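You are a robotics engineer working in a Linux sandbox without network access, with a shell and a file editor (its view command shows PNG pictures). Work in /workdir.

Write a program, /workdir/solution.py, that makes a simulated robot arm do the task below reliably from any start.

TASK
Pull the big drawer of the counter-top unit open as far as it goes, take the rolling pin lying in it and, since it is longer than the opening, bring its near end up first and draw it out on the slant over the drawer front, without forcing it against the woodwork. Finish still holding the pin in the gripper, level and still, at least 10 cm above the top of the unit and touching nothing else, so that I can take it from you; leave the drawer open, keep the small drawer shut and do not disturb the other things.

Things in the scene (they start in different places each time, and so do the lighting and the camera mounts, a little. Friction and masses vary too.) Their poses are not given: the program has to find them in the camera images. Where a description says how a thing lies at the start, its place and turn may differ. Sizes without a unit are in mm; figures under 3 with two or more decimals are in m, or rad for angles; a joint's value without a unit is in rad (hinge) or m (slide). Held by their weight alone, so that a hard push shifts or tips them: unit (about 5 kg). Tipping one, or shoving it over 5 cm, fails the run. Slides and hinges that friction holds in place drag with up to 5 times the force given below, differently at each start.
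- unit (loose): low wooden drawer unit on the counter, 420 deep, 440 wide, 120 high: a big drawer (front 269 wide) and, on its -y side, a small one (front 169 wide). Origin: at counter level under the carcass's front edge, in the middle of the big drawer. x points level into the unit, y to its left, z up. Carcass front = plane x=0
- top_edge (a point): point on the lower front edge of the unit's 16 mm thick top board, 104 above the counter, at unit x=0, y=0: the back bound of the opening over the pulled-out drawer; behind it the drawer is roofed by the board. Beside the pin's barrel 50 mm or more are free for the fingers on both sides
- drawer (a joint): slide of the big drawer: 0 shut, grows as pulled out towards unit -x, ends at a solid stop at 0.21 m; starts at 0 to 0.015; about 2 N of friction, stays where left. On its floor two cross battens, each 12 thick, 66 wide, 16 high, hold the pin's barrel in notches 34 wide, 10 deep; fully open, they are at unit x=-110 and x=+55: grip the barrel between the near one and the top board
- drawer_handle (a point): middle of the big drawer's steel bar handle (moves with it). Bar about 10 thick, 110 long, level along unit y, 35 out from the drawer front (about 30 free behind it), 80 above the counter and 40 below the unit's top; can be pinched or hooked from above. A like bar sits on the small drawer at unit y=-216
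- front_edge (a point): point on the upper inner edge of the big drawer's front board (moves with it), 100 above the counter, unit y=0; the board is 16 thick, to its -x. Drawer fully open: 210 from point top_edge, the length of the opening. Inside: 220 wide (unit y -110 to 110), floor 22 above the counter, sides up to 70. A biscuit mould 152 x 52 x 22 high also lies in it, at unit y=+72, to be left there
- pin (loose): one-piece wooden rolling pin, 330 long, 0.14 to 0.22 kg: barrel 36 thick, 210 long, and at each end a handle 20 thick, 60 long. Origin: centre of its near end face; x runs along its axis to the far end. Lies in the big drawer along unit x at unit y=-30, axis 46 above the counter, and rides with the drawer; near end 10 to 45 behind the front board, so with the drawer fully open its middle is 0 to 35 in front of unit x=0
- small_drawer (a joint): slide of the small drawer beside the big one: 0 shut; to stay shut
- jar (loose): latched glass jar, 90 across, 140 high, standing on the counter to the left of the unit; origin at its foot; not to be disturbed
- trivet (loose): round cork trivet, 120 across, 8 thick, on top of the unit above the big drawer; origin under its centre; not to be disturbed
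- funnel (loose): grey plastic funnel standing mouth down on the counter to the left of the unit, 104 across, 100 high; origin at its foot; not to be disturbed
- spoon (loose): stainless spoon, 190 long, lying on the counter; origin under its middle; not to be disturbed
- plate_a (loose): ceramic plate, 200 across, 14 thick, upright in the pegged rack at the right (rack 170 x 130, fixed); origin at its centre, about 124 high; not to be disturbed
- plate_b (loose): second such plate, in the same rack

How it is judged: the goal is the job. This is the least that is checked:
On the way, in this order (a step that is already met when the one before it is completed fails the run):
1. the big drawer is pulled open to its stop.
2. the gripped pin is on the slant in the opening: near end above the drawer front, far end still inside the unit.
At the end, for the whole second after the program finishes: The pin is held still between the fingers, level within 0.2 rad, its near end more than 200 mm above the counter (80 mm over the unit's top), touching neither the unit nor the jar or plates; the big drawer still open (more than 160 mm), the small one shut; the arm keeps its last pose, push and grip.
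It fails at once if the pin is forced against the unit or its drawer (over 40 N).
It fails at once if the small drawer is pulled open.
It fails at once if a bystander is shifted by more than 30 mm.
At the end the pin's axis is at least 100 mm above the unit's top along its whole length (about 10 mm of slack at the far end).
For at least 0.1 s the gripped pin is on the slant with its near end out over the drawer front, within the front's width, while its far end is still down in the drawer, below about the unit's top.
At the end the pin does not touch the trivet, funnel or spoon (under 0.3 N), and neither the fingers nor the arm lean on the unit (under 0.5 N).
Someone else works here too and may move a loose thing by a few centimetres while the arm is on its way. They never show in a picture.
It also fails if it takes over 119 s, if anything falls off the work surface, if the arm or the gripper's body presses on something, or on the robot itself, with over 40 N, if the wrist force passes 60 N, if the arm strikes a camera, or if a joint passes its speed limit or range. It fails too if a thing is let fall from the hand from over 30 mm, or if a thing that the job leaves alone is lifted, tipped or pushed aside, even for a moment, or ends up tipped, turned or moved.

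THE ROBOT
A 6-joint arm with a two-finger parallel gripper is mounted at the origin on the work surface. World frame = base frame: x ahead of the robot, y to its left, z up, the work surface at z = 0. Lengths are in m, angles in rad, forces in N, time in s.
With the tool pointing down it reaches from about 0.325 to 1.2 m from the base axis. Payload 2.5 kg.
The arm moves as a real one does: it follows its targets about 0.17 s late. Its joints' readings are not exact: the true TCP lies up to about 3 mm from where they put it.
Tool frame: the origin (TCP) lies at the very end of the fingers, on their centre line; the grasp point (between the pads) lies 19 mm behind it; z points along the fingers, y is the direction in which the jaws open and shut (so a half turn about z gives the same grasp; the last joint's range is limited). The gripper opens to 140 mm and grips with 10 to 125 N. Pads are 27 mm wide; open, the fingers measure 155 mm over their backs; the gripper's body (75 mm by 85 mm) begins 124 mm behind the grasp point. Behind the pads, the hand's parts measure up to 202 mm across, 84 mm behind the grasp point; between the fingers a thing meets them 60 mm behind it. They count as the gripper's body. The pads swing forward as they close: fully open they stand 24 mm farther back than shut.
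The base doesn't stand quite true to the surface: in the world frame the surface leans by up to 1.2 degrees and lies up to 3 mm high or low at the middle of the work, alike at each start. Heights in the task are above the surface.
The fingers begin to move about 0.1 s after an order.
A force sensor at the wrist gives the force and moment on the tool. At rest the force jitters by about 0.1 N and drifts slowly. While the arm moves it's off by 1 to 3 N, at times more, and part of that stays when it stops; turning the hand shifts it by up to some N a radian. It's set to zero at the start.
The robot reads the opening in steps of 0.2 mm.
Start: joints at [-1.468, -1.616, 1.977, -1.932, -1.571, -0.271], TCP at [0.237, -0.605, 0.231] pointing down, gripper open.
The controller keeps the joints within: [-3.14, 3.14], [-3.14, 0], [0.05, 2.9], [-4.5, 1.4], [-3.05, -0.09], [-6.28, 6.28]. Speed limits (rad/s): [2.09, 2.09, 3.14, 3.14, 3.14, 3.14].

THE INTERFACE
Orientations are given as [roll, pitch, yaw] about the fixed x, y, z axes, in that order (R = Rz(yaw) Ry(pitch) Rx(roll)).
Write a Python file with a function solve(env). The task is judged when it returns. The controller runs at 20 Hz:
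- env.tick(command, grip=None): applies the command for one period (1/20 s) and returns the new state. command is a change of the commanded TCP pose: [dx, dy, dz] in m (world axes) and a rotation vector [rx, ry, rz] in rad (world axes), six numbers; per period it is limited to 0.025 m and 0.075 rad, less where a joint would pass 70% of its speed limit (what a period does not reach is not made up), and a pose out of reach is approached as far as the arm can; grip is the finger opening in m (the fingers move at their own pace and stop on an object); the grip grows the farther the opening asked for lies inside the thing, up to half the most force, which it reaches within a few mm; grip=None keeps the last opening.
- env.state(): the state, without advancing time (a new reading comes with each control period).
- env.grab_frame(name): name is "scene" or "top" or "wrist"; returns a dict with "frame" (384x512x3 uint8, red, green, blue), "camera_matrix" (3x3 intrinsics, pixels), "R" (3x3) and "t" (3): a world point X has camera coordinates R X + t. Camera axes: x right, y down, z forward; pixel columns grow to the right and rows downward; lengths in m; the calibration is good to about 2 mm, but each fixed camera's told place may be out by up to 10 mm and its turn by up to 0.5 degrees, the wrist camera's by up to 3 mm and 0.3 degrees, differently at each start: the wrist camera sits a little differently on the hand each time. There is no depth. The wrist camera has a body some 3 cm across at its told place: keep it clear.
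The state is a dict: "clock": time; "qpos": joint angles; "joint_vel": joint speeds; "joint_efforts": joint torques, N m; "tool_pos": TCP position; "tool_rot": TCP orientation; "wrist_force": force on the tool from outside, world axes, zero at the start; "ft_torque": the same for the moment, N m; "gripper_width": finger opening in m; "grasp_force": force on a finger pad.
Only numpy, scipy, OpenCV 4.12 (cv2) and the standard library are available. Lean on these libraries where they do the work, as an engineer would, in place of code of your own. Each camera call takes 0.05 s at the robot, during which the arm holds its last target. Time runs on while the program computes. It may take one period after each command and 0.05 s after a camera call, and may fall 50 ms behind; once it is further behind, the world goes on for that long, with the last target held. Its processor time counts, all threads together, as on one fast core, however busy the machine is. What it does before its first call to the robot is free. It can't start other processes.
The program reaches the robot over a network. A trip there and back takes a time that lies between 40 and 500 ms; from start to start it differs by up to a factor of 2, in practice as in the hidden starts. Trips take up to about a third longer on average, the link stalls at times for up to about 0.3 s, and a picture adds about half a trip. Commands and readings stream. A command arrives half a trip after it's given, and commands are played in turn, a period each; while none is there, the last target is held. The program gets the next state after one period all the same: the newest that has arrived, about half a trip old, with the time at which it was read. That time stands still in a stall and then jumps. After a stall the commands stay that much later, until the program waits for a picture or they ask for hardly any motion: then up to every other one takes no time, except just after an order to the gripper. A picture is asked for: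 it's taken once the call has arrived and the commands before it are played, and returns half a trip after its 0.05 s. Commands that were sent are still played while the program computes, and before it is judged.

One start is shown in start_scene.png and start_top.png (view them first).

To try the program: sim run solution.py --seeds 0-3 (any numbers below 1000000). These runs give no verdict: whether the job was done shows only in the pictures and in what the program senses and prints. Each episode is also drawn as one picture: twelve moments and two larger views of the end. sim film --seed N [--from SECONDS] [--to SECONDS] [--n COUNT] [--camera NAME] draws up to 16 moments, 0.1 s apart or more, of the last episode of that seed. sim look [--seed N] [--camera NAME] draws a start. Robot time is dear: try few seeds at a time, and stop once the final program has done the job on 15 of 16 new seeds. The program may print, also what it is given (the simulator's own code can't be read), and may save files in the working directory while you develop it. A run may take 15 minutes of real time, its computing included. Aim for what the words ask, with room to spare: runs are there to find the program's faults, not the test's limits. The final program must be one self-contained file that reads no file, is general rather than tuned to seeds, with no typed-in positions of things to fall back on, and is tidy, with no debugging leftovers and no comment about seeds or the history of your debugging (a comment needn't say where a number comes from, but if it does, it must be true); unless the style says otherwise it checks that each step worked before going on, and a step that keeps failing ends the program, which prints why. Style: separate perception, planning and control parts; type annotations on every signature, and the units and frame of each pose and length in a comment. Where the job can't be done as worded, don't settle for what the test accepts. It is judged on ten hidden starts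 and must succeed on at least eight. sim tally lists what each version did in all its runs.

View /workdir/start_scene.png

View /workdir/start_top.png

```bash
cd /workdir; ls -la; sim --help; sim run --help; sim look --help; sim film --help; nproc; python3 -V
```

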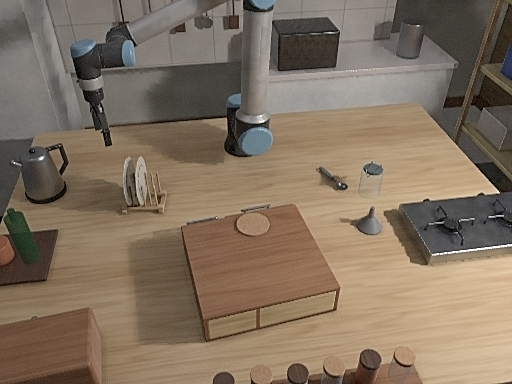

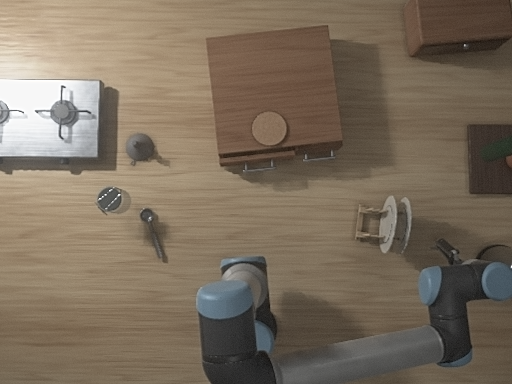

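```text
total 540
drwxr-xr-x  3 agent agent   4096 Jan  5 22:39 .
drwxr-xr-x 23 root  root    4096 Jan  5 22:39 ..
drwxr-xr-x  2 agent agent   4096 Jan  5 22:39 pics
-rw-r--r--  1 agent agent 290038 Jan  1  1970 start_scene.png
-rw-r--r--  1 agent agent 249044 Jan  1  1970 start_top.png
usage: sim [-h] {run,look,film,tally} ...

positional arguments:
  {run,look,film,tally}

options:
  -h, --help            show this help message and exit
usage: sim run [-h] [--seeds SEEDS] [--film] program

positional arguments:
  program

options:
  -h, --help     show this help message and exit
  --seeds SEEDS
  --film
usage: sim look [-h] [--seed SEED] [--camera CAMERA]

options:
  -h, --help       show this help message and exit
  --seed SEED
  --camera CAMERA
usage: sim film [-h] [--seed SEED] [--from START] [--to STOP] [--n N]
                [--camera CAMERA]

options:
  -h, --help       show this help message and exit
  --seed SEED
  --from START
  --to STOP
  --n N
  --camera CAMERA
4
Python 3.13.15
```

```bash
cd /workdir; ls -la . pics; sim tally; mkdir -p dev; cat > dev/p0.py <<'E'
import numpy as np, cv2, pickle, time, os
def solve(env):
    s=env.state(); print(s)
    d={n:env.grab_frame(n) for n in ("scene","top","wrist")}
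    for n in d: print(n,d[n].keys(),d[n]['camera_matrix'],d[n]['R'],-np.array(d[n]['R']).T@d[n]['t'])
    d['s']=s
    print(env.state()['clock'])
    pickle.dump(d,open('/workdir/dev/start_%d.pkl'%int(np.sum(d['top']['frame'])%100000),'wb'))
E
sim run dev/p0.py --seeds 0-1; ls dev pics
```

```text
.:
total 540
drwxr-xr-x  3 agent agent   4096 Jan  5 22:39 .
drwxr-xr-x 23 root  root    4096 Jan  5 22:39 ..
drwxr-xr-x  2 agent agent   4096 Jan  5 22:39 pics
-rw-r--r--  1 agent agent 290038 Jan  1  1970 start_scene.png
-rw-r--r--  1 agent agent 249044 Jan  1  1970 start_top.png

pics:
total 8
drwxr-xr-x 2 agent agent 4096 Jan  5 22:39 .
drwxr-xr-x 3 agent agent 4096 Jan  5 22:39 ..
no runs yet
seed 0: ran (3.25 s)
  peaks (forces smoothed over 0.04 s; joint_speed as a share of its limit): {'wrist_N': 0.03, 'joint_speed': 0.0}
  printed:
    {'clock': 0.0, 'qpos': array([-1.4680024 , -1.61630119,  1.97740475, -1.9318991 , -1.5707991 ,
           -0.27100663]), 'joint_vel': array([ 0.00051478, -0.000341  , -0.00106423, -0.00044492, -0.0011925 ,
           -0.00015268]), 'joint_efforts': array([ 2.86653426e-01, -4.09644016e+01, -4.45037652e+01, -4.24792806e+00,
            5.05714202e-04,  4.38331937e-03]), 'tool_pos': array([ 0.23734598, -0.60512912,  0.23121115]), 'tool_rot': array([ 3.14159019e+00,  1.49621579e-06, -1.19699577e+00]), 'wrist_force': array([0., 0., 0.]), 'ft_torque': array([-3.35537325e-05, -4.72111736e-04,  2.85585299e-04]), 'grasp_force': 0.0, 'gripper_width': 0.140082}
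    scene dict_keys(['frame', 'camera_matrix', 'R', 't']) [[463.93587228   0.         251.44825772]
     [  0.         463.93587228 195.85137253]
     [  0.           0.           1.        ]] [[ 0.15466698  0.98796394 -0.0023204 ]
     [ 0.63736889 -0.10157488 -0.76383469]
     [-0.75487682  0.11666105 -0.64540776]] [ 1.91641099 -0.22461807  1.30954781]
    top dict_keys(['frame', 'camera_matrix', 'R', 't']) [[510.31496839   0.         255.83827168]
     [  0.         510.31496839 185.78416634]
     [  0.           0.           1.        ]] [[-0.01020746 -0.99988703  0.01103355]
     [-0.99442483  0.00899234 -0.10506379]
     [ 0.1049527  -0.01204447 -0.99440427]] [ 0.33207417 -0.00539549  1.84879605]
    wrist dict_keys(['frame', 'camera_matrix', 'R', 't']) [[312.24029659   0.         259.18312545]
     [  0.         312.24029659 190.49878219]
     [  0.           0.           1.        ]] [[-9.31158101e-01 -3.64615636e-01 -1.69120988e-04]
     [-3.56976751e-01  9.11555217e-01  2.04045793e-01]
     [-7.42441234e-02  1.90059265e-01 -9.78961330e-01]] [ 0.25889411 -0.67021337  0.45588997]
    1.75
seed 1: ran (3.3 s)
  peaks (forces smoothed over 0.04 s; joint_speed as a share of its limit): {'wrist_N': 0.03, 'joint_speed': 0.0}
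  printed:
    {'clock': 0.0, 'qpos': array([-1.46799935, -1.61629839,  1.97740049, -1.93190214, -1.57079824,
           -0.27099855]), 'joint_vel': array([-2.56528130e-04,  2.02714828e-04, -8.99725316e-04, -2.71289676e-05,
            9.53800034e-04,  8.20526529e-04]), 'joint_efforts': array([ 2.88936084e-01, -4.09782048e+01, -4.44985554e+01, -4.24636483e+00,
            1.21376340e-02,  9.97520843e-03]), 'tool_pos': array([ 0.23734851, -0.60513198,  0.23121255]), 'tool_rot': array([ 3.14158982e+00, -3.07068619e-06, -1.19700079e+00]), 'wrist_force': array([0., 0., 0.]), 'ft_torque': array([0.00547204, 0.00364782, 0.00206193]), 'grasp_force': 0.0, 'gripper_width': 0.140082}
    scene dict_keys(['frame', 'camera_matrix', 'R', 't']) [[463.93587228   0.         251.44825772]
     [  0.         463.93587228 195.85137253]
     [  0.           0.           1.        ]] [[ 0.16915279  0.98558806 -0.00187158]
     [ 0.62775389 -0.1092026  -0.77071385]
     [-0.75981076  0.12919351 -0.63717867]] [ 1.92148165 -0.24755472  1.26916184]
    top dict_keys(['frame', 'camera_matrix', 'R', 't']) [[510.31496839   0.         255.83827168]
     [  0.         510.31496839 185.78416634]
     [  0.           0.           1.        ]] [[-0.02028627 -0.99978309  0.00471545]
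     [-0.99371175  0.01964318 -0.11023208]
     [ 0.11011554 -0.006922   -0.99389469]] [0.30866925 0.00656612 1.86712472]
    wrist dict_keys(['frame', 'camera_matrix', 'R', 't']) [[312.24029659   0.         259.18312545]
     [  0.         312.24029659 190.49878219]
     [  0.           0.           1.        ]] [[-9.31158231e-01 -3.64615305e-01 -1.69091596e-04]
     [-3.56976440e-01  9.11555394e-01  2.04045546e-01]
     [-7.42439928e-02  1.90059052e-01 -9.78961381e-01]] [ 0.2588918  -0.67021411  0.45588956]
    1.7917
2 run
dev:
p0.py
start_26688.pkl
start_74084.pkl

pics:
```

```bash
cd /workdir; for s in 0 1 2 3 4 5 6 7 8 9 10 11; do sim look --seed $s --camera top; done; sim look --seed 0 --camera wrist; ls -la . pics; sim tally
```

```text
picture: /workdir/pics/look_1.png
picture: /workdir/pics/look_2.png
picture: /workdir/pics/look_3.png
picture: /workdir/pics/look_4.png
picture: /workdir/pics/look_5.png
picture: /workdir/pics/look_6.png
picture: /workdir/pics/look_7.png
picture: /workdir/pics/look_8.png
picture: /workdir/pics/look_9.png
picture: /workdir/pics/look_10.png
picture: /workdir/pics/look_11.png
picture: /workdir/pics/look_12.png
picture: /workdir/pics/look_13.png
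.:
total 544
drwxr-xr-x  4 agent agent   4096 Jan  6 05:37 .
drwxr-xr-x 23 root  root    4096 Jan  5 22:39 ..
drwxr-xr-x  2 agent agent   4096 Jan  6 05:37 dev
drwxr-xr-x  2 agent agent   4096 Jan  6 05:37 pics
-rw-r--r--  1 agent agent 290038 Jan  1  1970 start_scene.png
-rw-r--r--  1 agent agent 249044 Jan  1  1970 start_top.png

pics:
total 3248
drwxr-xr-x 2 agent agent   4096 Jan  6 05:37 .
drwxr-xr-x 4 agent agent   4096 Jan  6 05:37 ..
-rw-r--r-- 1 agent agent 256127 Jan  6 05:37 look_1.png
-rw-r--r-- 1 agent agent 251636 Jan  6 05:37 look_10.png
-rw-r--r-- 1 agent agent 252484 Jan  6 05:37 look_11.png
-rw-r--r-- 1 agent agent 252277 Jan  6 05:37 look_12.png
-rw-r--r-- 1 agent agent 242989 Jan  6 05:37 look_13.png
-rw-r--r-- 1 agent agent 258362 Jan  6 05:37 look_2.png
-rw-r--r-- 1 agent agent 253352 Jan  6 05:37 look_3.png
-rw-r--r-- 1 agent agent 251708 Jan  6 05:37 look_4.png
-rw-r--r-- 1 agent agent 251545 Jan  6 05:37 look_5.png
-rw-r--r-- 1 agent agent 255079 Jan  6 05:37 look_6.png
-rw-r--r-- 1 agent agent 250777 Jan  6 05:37 look_7.png
-rw-r--r-- 1 agent agent 255063 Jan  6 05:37 look_8.png
-rw-r--r-- 1 agent agent 254833 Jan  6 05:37 look_9.png
version 1, dev/p0.py: 2 runs, on seeds 0-1; peak wrist force 0 N, highest fall 0 mm, largest shift of a thing to be left alone 0 mm
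The program as it stands hasn't run.
```

```bash
cd /workdir; python3 -c "
import cv2,numpy as np
I=[cv2.imread('pics/look_%d.png'%i) for i in range(1,13)]
print(I[0].shape)
cv2.imwrite('dev/m.png',np.vstack([np.hstack(I[i:i+4]) for i in (0,4,8)]))"
```

View /workdir/dev/m.png

View /workdir/pics/look_13.png

```text
(384, 512, 3)
```

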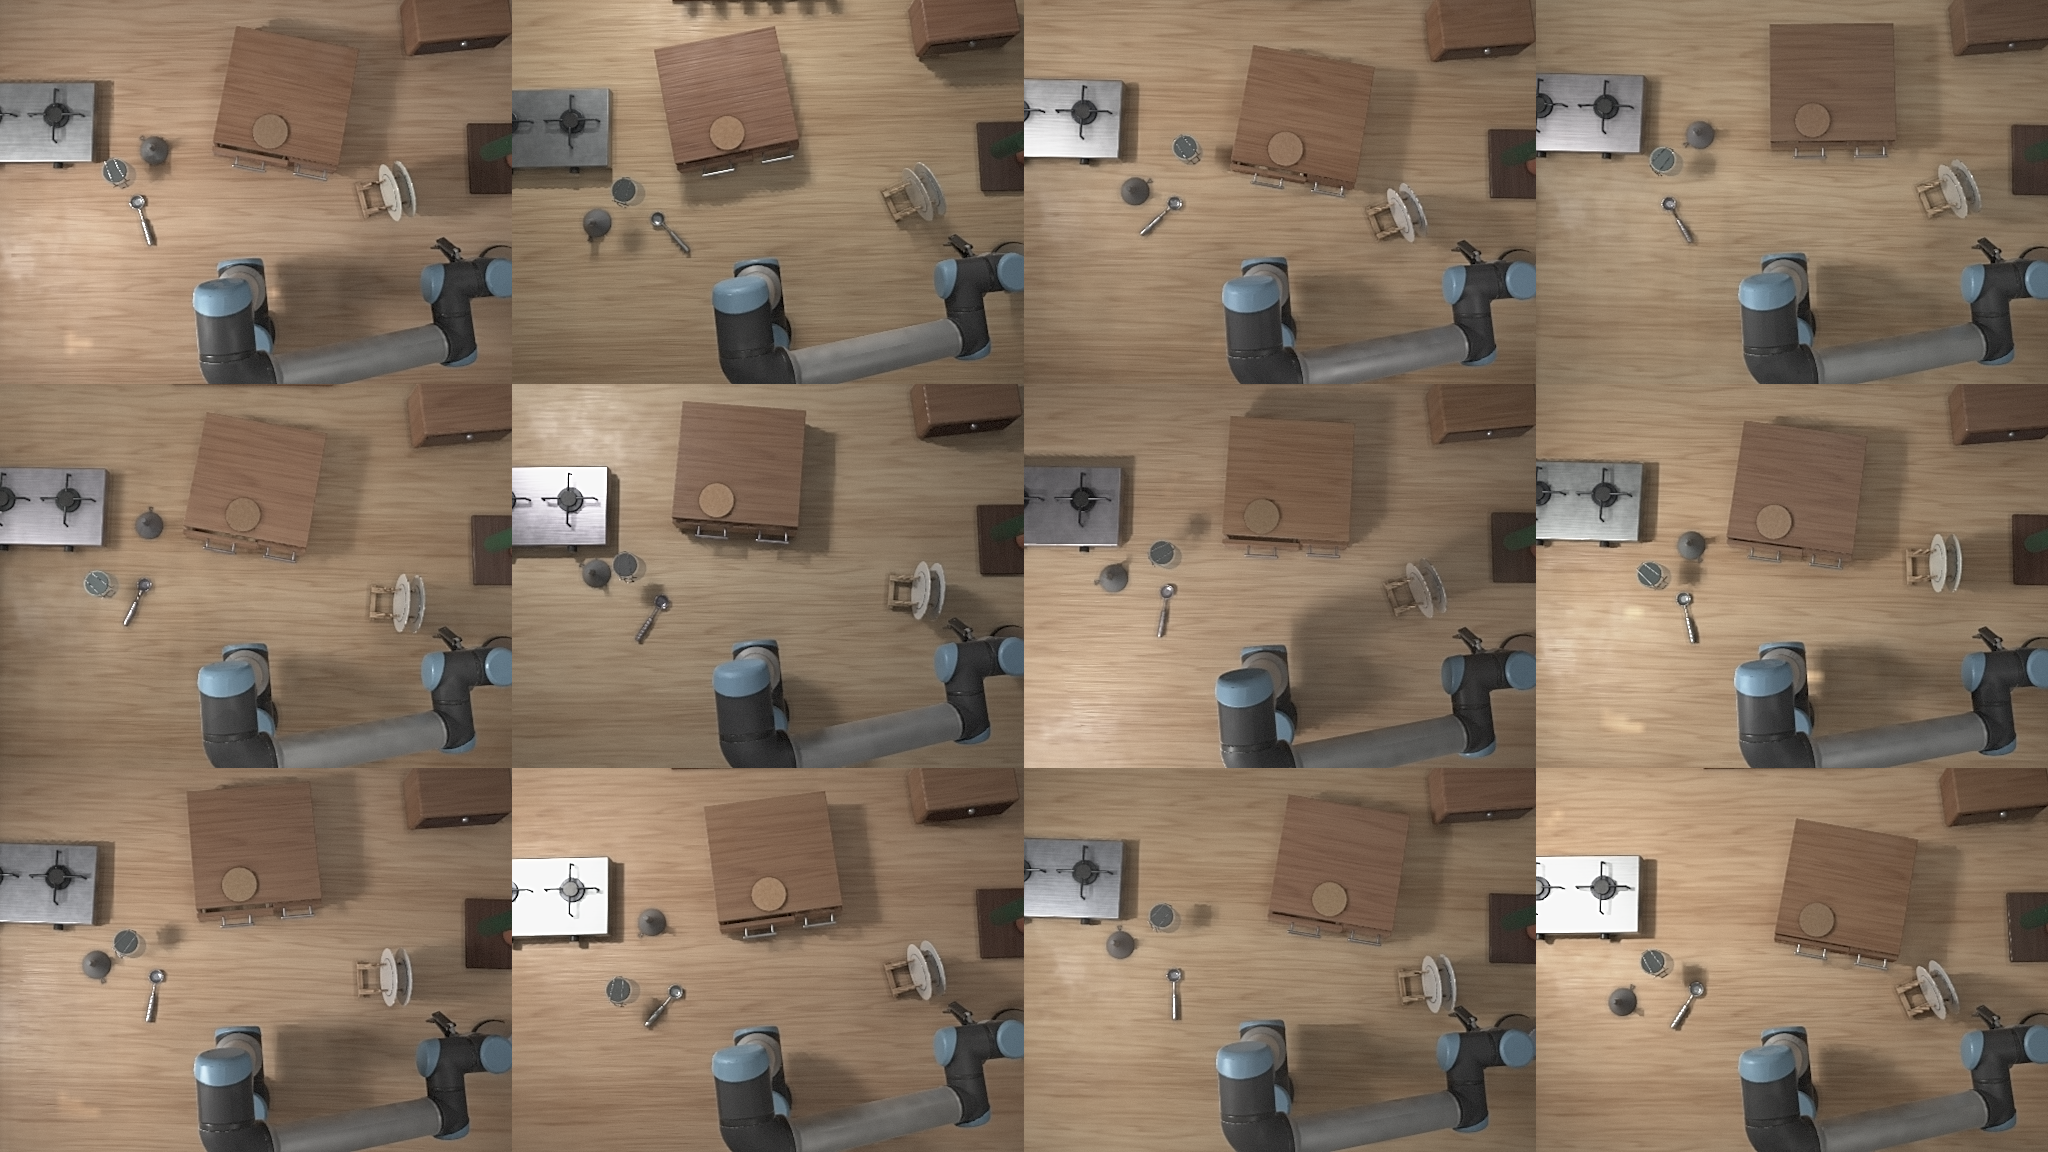

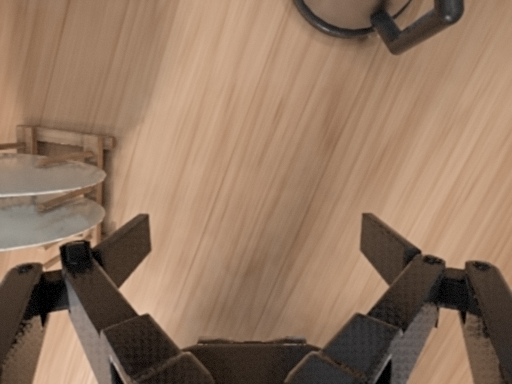

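```bash
cd /workdir; cat > dev/base.py <<'E'
import numpy as np, cv2, pickle, time
from scipy.spatial.transform import Rotation as Rot
def project(v,P):
    c=(np.asarray(P)@v['R'].T+v['t'])@v['camera_matrix'].T
    return c[...,:2]/c[...,2:]
def coarse(v):
    cell=0.005
    img=cv2.GaussianBlur(v['frame'].astype(np.float32),(0,0),0.7)+4
    red=np.log(img[...,0]/img[...,1])
    ax=np.arange(-130,131)*cell
    g=np.stack(np.meshgrid(ax,ax,indexing='ij'),-1)
    best=(-9,)
    hx,hy,b=42,44,4
    for yaw in np.radians(np.arange(-40,41,2)):
        R=Rot.from_euler('z',yaw).as_matrix()
        P=g@R[:,:2].T+[0.8,0,0.12]
        uv=project(v,P).astype(np.float32)
        m=cv2.remap(red,uv,None,cv2.INTER_LINEAR,borderMode=cv2.BORDER_REPLICATE)
        a=cv2.blur(m,(2*hy-3,5)); c=cv2.blur(m,(5,2*hx-3))
        s=[np.roll(a,-(hx-3),0)-np.roll(a,-(hx+3),0), np.roll(a,hx-3,0)-np.roll(a,hx+14,0),
           np.roll(c,-(hy-3),1)-np.roll(c,-(hy+3),1), np.roll(c,hy-3,1)-np.roll(c,hy+3,1)]
        sc=np.sqrt(np.maximum(s,0)).mean(0)**2
        i=np.unravel_index(sc.argmax(),sc.shape)
        if sc[i]>best[0]: best=(sc[i],P[i]+R@[-0.21,0.085,-0.12],yaw,[q[i] for q in s])
    return best
class Arm:
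    def __init__(s,env):
        s.env=env; s.st=env.state(); s.p=s.st['tool_pos'].copy(); s.R=Rot.from_euler('xyz',s.st['tool_rot'])
    def step(s,p,R,grip=None):
        s.st=s.env.tick(np.r_[p-s.p,(R*s.R.inv()).as_rotvec()],grip); s.p=p.copy(); s.R=R
    def move(s,p,R,v=0.3,grip=None):
        p0,R0=s.p,s.R; w=(R*R0.inv()).as_rotvec()
        n=int(max(np.linalg.norm(p-p0)/v,np.linalg.norm(w)/0.9,0.4)*1.57*20)
        for i in range(1,n+1):
            u=(1-np.cos(np.pi*i/n))/2
            s.step(p0+u*(p-p0),Rot.from_rotvec(u*w)*R0,grip)
    def wait(s,n):
        for i in range(n): s.step(s.p,s.R)
def down(yaw): return Rot.from_euler('xyz',[np.pi,0,yaw])
E
cat > dev/t1.py <<'E'
from base import *
import glob
ds=[pickle.load(open(f,'rb')) for f in glob.glob('start_*.pkl')]
out=[]
for i in range(1,13):
    v=dict(ds[0]['top']); v['frame']=cv2.imread('../pics/look_%d.png'%i)[...,::-1].copy()
    t=time.process_time(); b=coarse(v); print(np.round(b[0],3),b[1].round(3),np.degrees(b[2]).round(),np.round(b[3],3),time.process_time()-t)
    R=Rot.from_euler('z',b[2]).as_matrix()
    P=np.array([[0,.135,.12],[.42,.135,.12],[.42,-.305,.12],[0,-.305,.12]])@R.T+b[1]
    im=v['frame'][...,::-1].copy(); cv2.polylines(im,[project(v,P).round().astype(np.int32)],True,(0,255,0))
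    for y in (0,-.216): cv2.circle(im,tuple(project(v,R@[-.055,y,.08]+b[1]).round().astype(int)),2,(0,0,255))
    out.append(im[:240,120:420])
cv2.imwrite('m.png',np.vstack([np.hstack(out[i:i+4]) for i in (0,4,8)]))
E
cd dev; python3 t1.py
```

View /workdir/dev/m.png

```text
0.071 [0.643 0.008 0.   ] -12.0 [0.067 0.088 0.071 0.059] 0.30996263
0.088 [0.615 0.186 0.   ] 10.0 [0.065 0.135 0.082 0.076] 0.2608044759999999
0.088 [0.572 0.033 0.   ] -12.0 [0.092 0.131 0.063 0.072] 0.25168008399999997
0.063 [ 0.665 -0.07   0.   ] 0.0 [0.076 0.074 0.056 0.05 ] 0.24019291499999995
0.083 [ 1.184 -0.175  0.   ] 34.0 [0.196 0.046 0.007 0.168] 0.2868621120000001
0.078 [0.683 0.184 0.   ] -4.0 [0.093 0.089 0.056 0.076] 0.26830164300000003
0.061 [0.629 0.057 0.   ] -4.0 [0.051 0.079 0.056 0.057] 0.26386331399999996
0.053 [0.61  0.082 0.   ] -8.0 [0.045 0.069 0.056 0.045] 0.29839079099999966
0.061 [0.68  0.067 0.   ] 4.0 [0.057 0.081 0.053 0.056] 0.19391720800000023
0.052 [0.635 0.027 0.   ] 8.0 [0.043 0.082 0.04  0.047] 0.27466584900000024
0.073 [ 0.64  -0.104  0.   ] -10.0 [0.065 0.11  0.061 0.062] 0.2884371880000005
0.068 [ 0.547 -0.082  0.   ] -10.0 [0.062 0.099 0.057 0.059] 0.2209437740000002
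```

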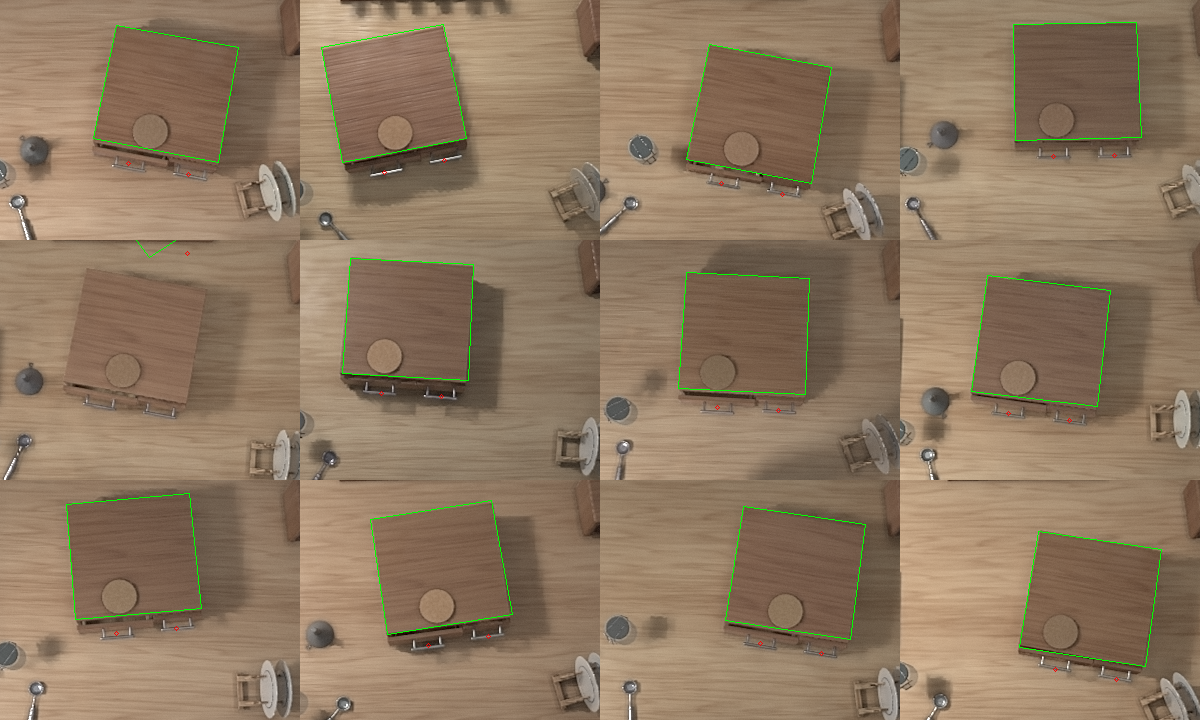

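```bash
cd /workdir/dev; python3 - <<'E'
s=open('base.py').read()
s=s.replace("sc=np.sqrt(np.maximum(s,0)).mean(0)**2","sc=np.minimum(np.mean(s,0),2*np.min(s,0))")
open('base.py','w').write(s)
E
python3 t1.py | cut -c1-60
cat base.py > p1.py; cat >> p1.py <<'E'
def solve(env):
    top=env.grab_frame('top'); sc,o,yaw,_=coarse(top); print(sc,o,yaw)
    a=Arm(env); U=Rot.from_euler('z',yaw); d=dict(top=top,o=o,yaw=yaw,v=[])
    def snap():
        a.wait(10); v=env.grab_frame('wrist'); a.wait(1); v['s']=a.st; d['v'].append(v); print(a.st['clock'],(a.st['tool_pos']-a.p).round(4),a.st['qpos'].round(2),a.st['wrist_force'].round(1),a.st['gripper_width'])
    a.move(a.p+[0,0,0.15],a.R)
    a.move(o+U.apply([-0.08,-0.03,0.36]),down(yaw-np.pi/2),grip=0.14); snap()
    a.move(o+U.apply([-0.06,0,0.17]),down(yaw-np.pi/2)); snap()
    a.move(o+U.apply([-0.06,0,0.17]),down(yaw-np.pi/2),grip=0.032); a.wait(15); snap()
    a.move(o+U.apply([-0.06,-0.03,0.25]),down(yaw-np.pi),grip=0.07); snap()
    pickle.dump(d,open('/workdir/dev/a_%d.pkl'%int(o[0]*1000),'wb'))
E
cd ..; sim run dev/p1.py --seeds 0-1;sim run dev/p1.py --seeds 6; sim run dev/p1.py --seeds 11; cd dev; python3 -c "
from base import *
import glob
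cv2.imwrite('m.png',np.vstack([np.hstack([v['frame'][...,::-1] for v in pickle.load(open(f,'rb'))['v']]) for f in sorted(glob.glob('a_*.pkl'))]))"
```

View /workdir/dev/m.png

```text
0.072 [0.643 0.008 0.   ] -12.0 [0.067 0.088 0.071 0.059] 0.
0.09 [0.615 0.186 0.   ] 10.0 [0.065 0.135 0.082 0.076] 0.29
0.09 [0.572 0.033 0.   ] -12.0 [0.092 0.131 0.063 0.072] 0.2
0.064 [ 0.665 -0.07   0.   ] 0.0 [0.076 0.074 0.056 0.05 ] 0
0.061 [0.641 0.116 0.   ] -12.0 [0.066 0.067 0.059 0.051] 0.
0.079 [0.683 0.184 0.   ] -4.0 [0.093 0.089 0.056 0.076] 0.2
0.061 [0.629 0.057 0.   ] -4.0 [0.051 0.079 0.056 0.057] 0.2
0.054 [0.61  0.082 0.   ] -8.0 [0.045 0.069 0.056 0.045] 0.2
0.062 [0.68  0.067 0.   ] 4.0 [0.057 0.081 0.053 0.056] 0.26
0.054 [0.62  0.025 0.   ] 8.0 [0.028 0.1   0.044 0.046] 0.28
0.074 [ 0.64  -0.104  0.   ] -10.0 [0.065 0.11  0.061 0.062]
0.069 [ 0.552 -0.083  0.   ] -10.0 [0.057 0.106 0.057 0.059]
seed 0: ran (16.31 s, 0.11 s of it while the program computed)
  peaks (forces smoothed over 0.04 s; joint_speed as a share of its limit): {'wrist_N': 1.58, 'joint_speed': 0.28}
  printed:
    0.07211684 [ 0.64446467 -0.01826912  0.        ] -0.17453292519943295
    5.9167 [-0.  0. -0.] [-0.38 -1.83  1.92 -1.67 -1.57  1.37] [ 0.3 -0.1 -0.2] 0.140082
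    8.1333 [0. 0. 0.] [-0.32 -1.68  2.16 -2.04 -1.57  1.43] [ 0.7  0.2 -0.3] 0.140082
    10.6917 [-0.  0. -0.] [-0.32 -1.68  2.16 -2.04 -1.57  1.43] [ 0.6  0.3 -0. ] 0.031968
    14.6083 [ 0.  0. -0.] [-0.37 -1.75  2.06 -1.88 -1.57  2.95] [-0.  -0.9  0. ] 0.06993
seed 1: ran (17.25 s, 0.11 s of it while the program computed)
  peaks (forces smoothed over 0.04 s; joint_speed as a share of its limit): {'wrist_N': 1.58, 'joint_speed': 0.32}
  printed:
    0.090012915 [0.61494448 0.18568644 0.        ] 0.17453292519943295
    6.7667 [-0. -0.  0.] [-0.06 -1.83  1.92 -1.66 -1.57  1.34] [-0.3  0.2 -0. ] 0.140082
    9.0083 [-0. -0.  0.] [ 0.   -1.69  2.16 -2.04 -1.57  1.4 ] [-0.3  0.2  0.2] 0.140082
    11.6 [-0. -0. -0.] [ 0.   -1.69  2.16 -2.04 -1.57  1.4 ] [-0.1  0.2  0.3] 0.031968
    15.5333 [-0. -0. -0.] [-0.05 -1.75  2.06 -1.88 -1.57  2.92] [-0.8  0.4 -0.1] 0.06993
seed 0 drawn, picture: /workdir/pics/film_4_0.png
seed 1 drawn, picture: /workdir/pics/film_4_1.png
2 run
seed 6: ran (15.17 s, 0.12 s of it while the program computed)
  peaks (forces smoothed over 0.04 s; joint_speed as a share of its limit): {'wrist_N': 1.59, 'joint_speed': 0.28}
  printed:
    0.061308395 [0.635973   0.03074319 0.        ] -0.03490658503988659
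    5.6667 [-0. -0. -0.] [-0.31 -1.84  1.93 -1.66 -1.57  1.29] [-0.4 -0.2  0.1] 0.140082
    7.6417 [-0.  0.  0.] [-0.25 -1.7   2.17 -2.04 -1.57  1.36] [-0.1 -0.3  0.2] 0.140082
    9.9667 [-0. -0. -0.] [-0.25 -1.7   2.17 -2.04 -1.57  1.36] [-0.1 -0.2  0.5] 0.031968
    13.6333 [-0.  0. -0.] [-0.3  -1.76  2.07 -1.88 -1.57  2.87] [ 0.1 -0.9 -0.2] 0.06993
seed 6 drawn, picture: /workdir/pics/film_5_6.png
1 run
seed 11: ran (15.44 s, 0.09 s of it while the program computed)
  peaks (forces smoothed over 0.04 s; joint_speed as a share of its limit): {'wrist_N': 1.58, 'joint_speed': 0.28}
  printed:
    0.06998722 [ 0.55178819 -0.08316189  0.        ] -0.17453292519943295
    5.3 [0. 0. 0.] [-0.58 -1.98  2.02 -1.61 -1.57  1.16] [0.1 0.1 0.1] 0.140082
    7.4417 [-0.  0.  0.] [-0.5  -1.86  2.29 -2.   -1.57  1.24] [-0.2  0.2  0.2] 0.140082
    9.9333 [-0.  0. -0.] [-0.5  -1.86  2.29 -2.   -1.57  1.24] [-0.3  0.2  0.3] 0.031968
    13.7917 [ 0. -0. -0.] [-0.56 -1.91  2.17 -1.83 -1.57  2.75] [-0.3  0.6  0.1] 0.06993
seed 11 drawn, picture: /workdir/pics/film_6_11.png
1 run
```

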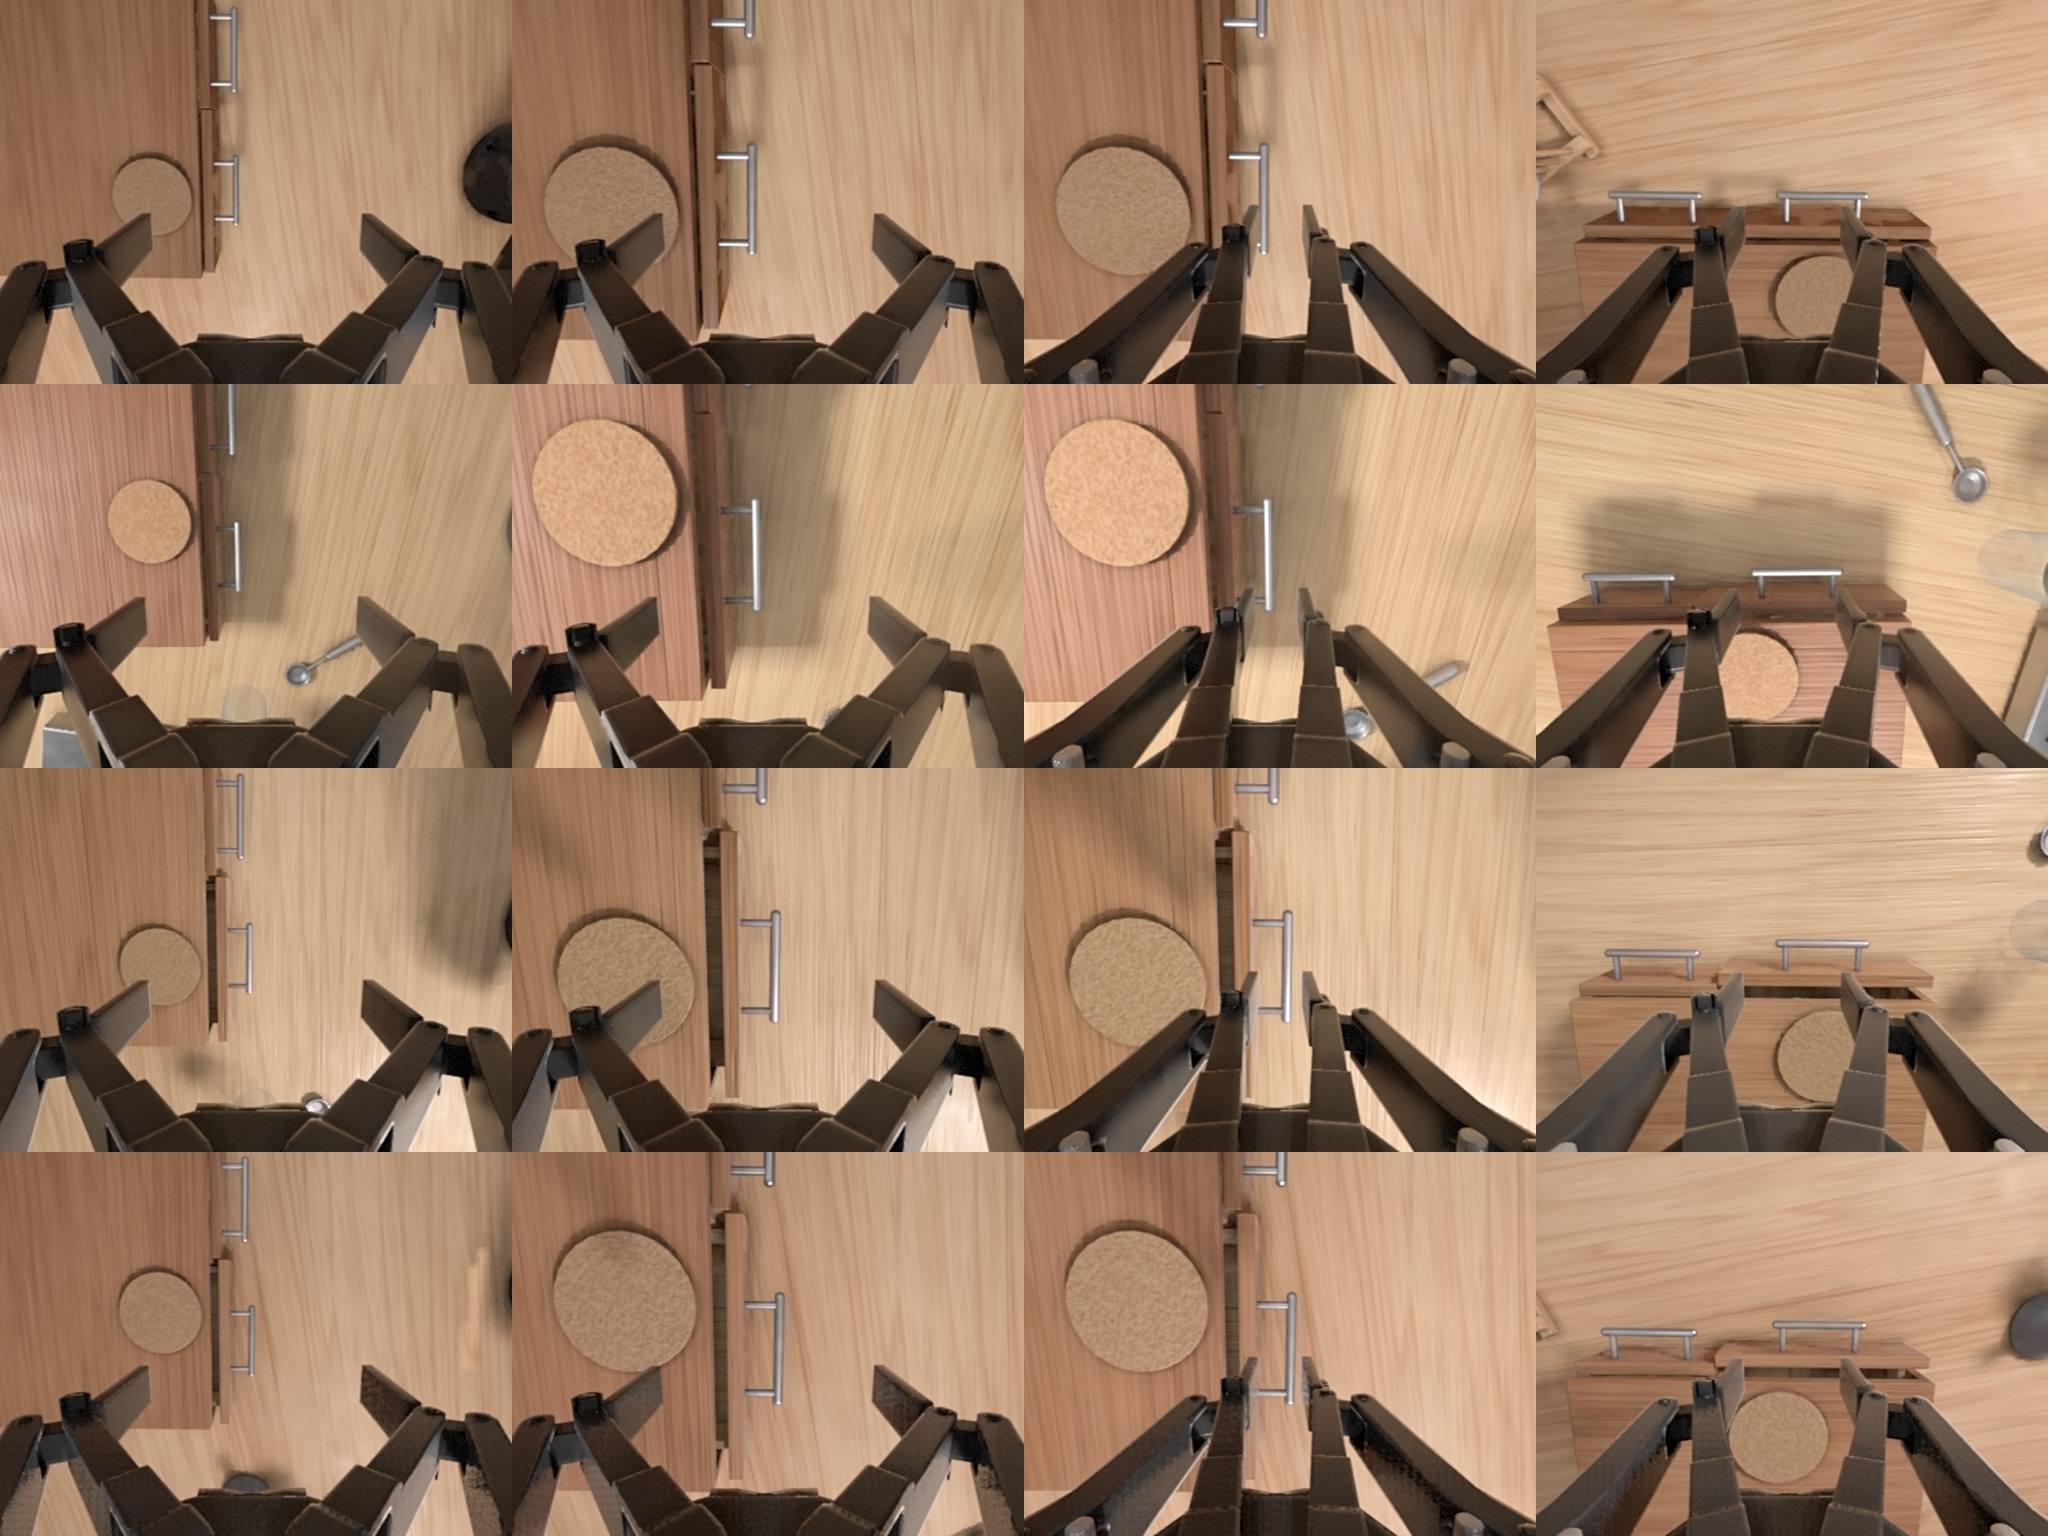

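```bash
cd /workdir/dev; cat > t2.py <<'E'
from base import *
import glob
from scipy.optimize import least_squares
from scipy import ndimage as nd
def bars(v,o,yaw):
    U=Rot.from_euler('z',yaw).as_matrix()
    xs=np.arange(-.36,.06,.001); ys=np.arange(-.36,.15,.001)
    g=np.stack(np.meshgrid(xs,ys,[.08],indexing='ij'),-1)[:,:,0]
    P=g@U.T+o
    im=cv2.remap(v['frame'].astype(np.float32),project(v,P).astype(np.float32),None,cv2.INTER_LINEAR)
    r=im[...,2]/(im[...,0]+5)
    m=((r>0.8)&(im[...,2]>50)).astype(np.uint8)
    m2=cv2.morphologyEx(m,cv2.MORPH_CLOSE,np.ones((3,5),np.uint8))
    m2=cv2.morphologyEx(m2,cv2.MORPH_OPEN,np.ones((3,21),np.uint8))
    n,l=cv2.connectedComponents(m2); out=[]
    for k in range(1,n):
        p=P[l==k]; c=p.mean(0); a=np.linalg.svd(p-c,full_matrices=False)[2][0]; a*=np.sign(a@U[:,1])
        s=(p-c)@a; L=np.ptp(s)
        if L>.09:
            out.append(project(v,c+np.outer([s.min(),s.max()],a)))
            print('    bar',((c-o)@U*1000).round(1),'L %.1f W %.1f yaw %.2f'%(L*1000,len(p)/L/1000,np.degrees(np.arctan2(-a[0],a[1]))))
    return sorted(out,key=lambda e:0),np.hstack([im[200:,:,::-1],np.dstack([np.clip((r-.5)*500,0,255)]*2+[m2*255])[200:]]).astype(np.uint8)
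def tips(v):
    s=v['s']; T=Rot.from_euler('xyz',s['tool_rot']).as_matrix(); r=[]
    for sg in(-1,1):
        ys=sg*(0.07+np.arange(-.007,.007,.0001))
        g=np.stack(np.meshgrid(np.linspace(-.008,.010,19),ys,[-.024],indexing='ij'),-1)[:,:,0]
        im=cv2.remap(v['frame'].astype(np.float32),project(v,g@T.T+s['tool_pos']).astype(np.float32),None,cv2.INTER_LINEAR)
        d=nd.gaussian_filter1d(np.median(im[...,0],0),5,order=1)
        r.append(ys[d.argmin()]*1000)
    print('  tips',np.round(r,1),np.mean(r).round(2))
rows=[]
for f in sorted(glob.glob('a_*.pkl')):
    d=pickle.load(open(f,'rb')); print(f); obs=[]; row=[]
    for i in (0,1,3):
        v=d['v'][i]; print('  view',i)
        if i<2: tips(v)
        b,im=bars(v,d['o'],d['yaw']); obs.append((v,b))
        if i!=0: row.append(im)
    rows.append(np.hstack(row))
    def model(q): return Rot.from_euler('z',q[3]).apply([[-.051-q[4],-.055,.08],[-.051-q[4],.055,.08],[-.051,-.271,.08],[-.051,-.161,.08]]).reshape(2,2,3)+q[:3]
    for sel in ([0],[2],[0,1,2]):
        def res(q):
            r=[]
            for i in sel:
                v,b=obs[i]; m=project(v,model(q))
                for e in b: r.append(min(m-e,key=np.linalg.norm).ravel())
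            return np.concatenate(r)
        s=least_squares(res,np.r_[d['o'],d['yaw'],0]); print('  fit',sel,((s.x-np.r_[d['o'],0,0])*[1e3,1e3,1e3,57.3,1e3]).round(1),abs(s.fun).max().round(1))
cv2.imwrite('m.png',np.vstack(rows))
E
python3 t2.py
```

View /workdir/dev/m.png

```text
a_551.pkl
  view 0
  tips [-69.4  71.9] 1.25
    bar [ -44.6 -208.3   80. ] L 116.1 W 6.8 yaw -10.75
    bar [-44.    7.7  80. ] L 114.1 W 5.6 yaw -10.74
  view 1
  tips [-69.3  72. ] 1.35
    bar [-42.9   8.   80. ] L 115.1 W 6.3 yaw -10.70
  view 3
    bar [ -39.7 -207.1   80. ] L 116.1 W 7.0 yaw -10.71
    bar [-39.1  10.7  80. ] L 115.0 W 6.6 yaw -10.38
  fit [0] [  9.7   5.8   5.2 -10.7   2. ] 2.4
  fit [2] [ 13.7   7.1   6.2 -10.6   1.8] 2.4
  fit [0, 1, 2] [ 12.1   5.8   5.5 -10.7   2.5] 3.5
a_614.pkl
  view 0
  tips [-73.1  69.1] -2.0
    bar [-47.5 -22.6  80. ] L 115.0 W 9.8 yaw 10.05
    bar [ -41.9 -230.1   80. ] L 98.0 W 8.8 yaw 10.02
  view 1
  tips [-73.1  69.1] -2.0
    bar [-48.1 -20.7  80. ] L 115.0 W 9.1 yaw 10.30
  view 3
    bar [-49.5 -25.1  80. ] L 116.0 W 9.9 yaw 10.08
    bar [ -42.7 -240.8   80. ] L 117.0 W 8.8 yaw 10.54
  fit [0] [ 14.1 -17.3 -22.8  10.    5.7] 3.1
  fit [2] [ 10.3 -22.1   5.5  10.2   5.9] 3.1
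  fit [0, 1, 2] [ 10.9 -19.9   1.5  10.2   4.8] 10.8
a_635.pkl
  view 0
  tips [-71.2  72.6] 0.7
    bar [-67.6   8.4  80. ] L 114.0 W 7.2 yaw -2.66
    bar [ -54.9 -209.8   80. ] L 116.0 W 5.9 yaw -2.74
  view 1
  tips [-71.   72.7] 0.85
    bar [-67.7   9.2  80. ] L 115.0 W 7.2 yaw -2.62
  view 3
    bar [-66.2  10.8  80. ] L 114.0 W 6.5 yaw -2.37
    bar [ -53.5 -205.7   80. ] L 116.0 W 5.8 yaw -2.62
  fit [0] [-2.1  6.5  8.5 -2.6 14.5] 2.0
  fit [2] [-1.9  8.5  7.8 -2.5 14.2] 2.1
  fit [0, 1, 2] [-1.8  7.1  6.8 -2.5 14.6] 2.9
a_644.pkl
  view 0
  tips [-70.7  72.1] 0.7
    bar [-70.5   6.5  80. ] L 113.0 W 5.3 yaw -10.69
    bar [ -61.5 -213.1   80. ] L 116.0 W 6.5 yaw -10.90
  view 1
  tips [-70.6  72.1] 0.75
    bar [-71.3   5.2  80. ] L 116.0 W 6.6 yaw -10.91
  view 3
    bar [-69.4   4.4  80. ] L 115.0 W 6.6 yaw -10.77
    bar [ -59.9 -215.4   80. ] L 118.0 W 6.6 yaw -10.36
  fit [0] [ -7.3   6.    9.1 -10.7  11.5] 1.9
  fit [2] [ -7.3   5.6   8.1 -10.6  11.5] 3.1
  fit [0, 1, 2] [ -7.1   5.3   8.4 -10.7  11.9] 3.3
```

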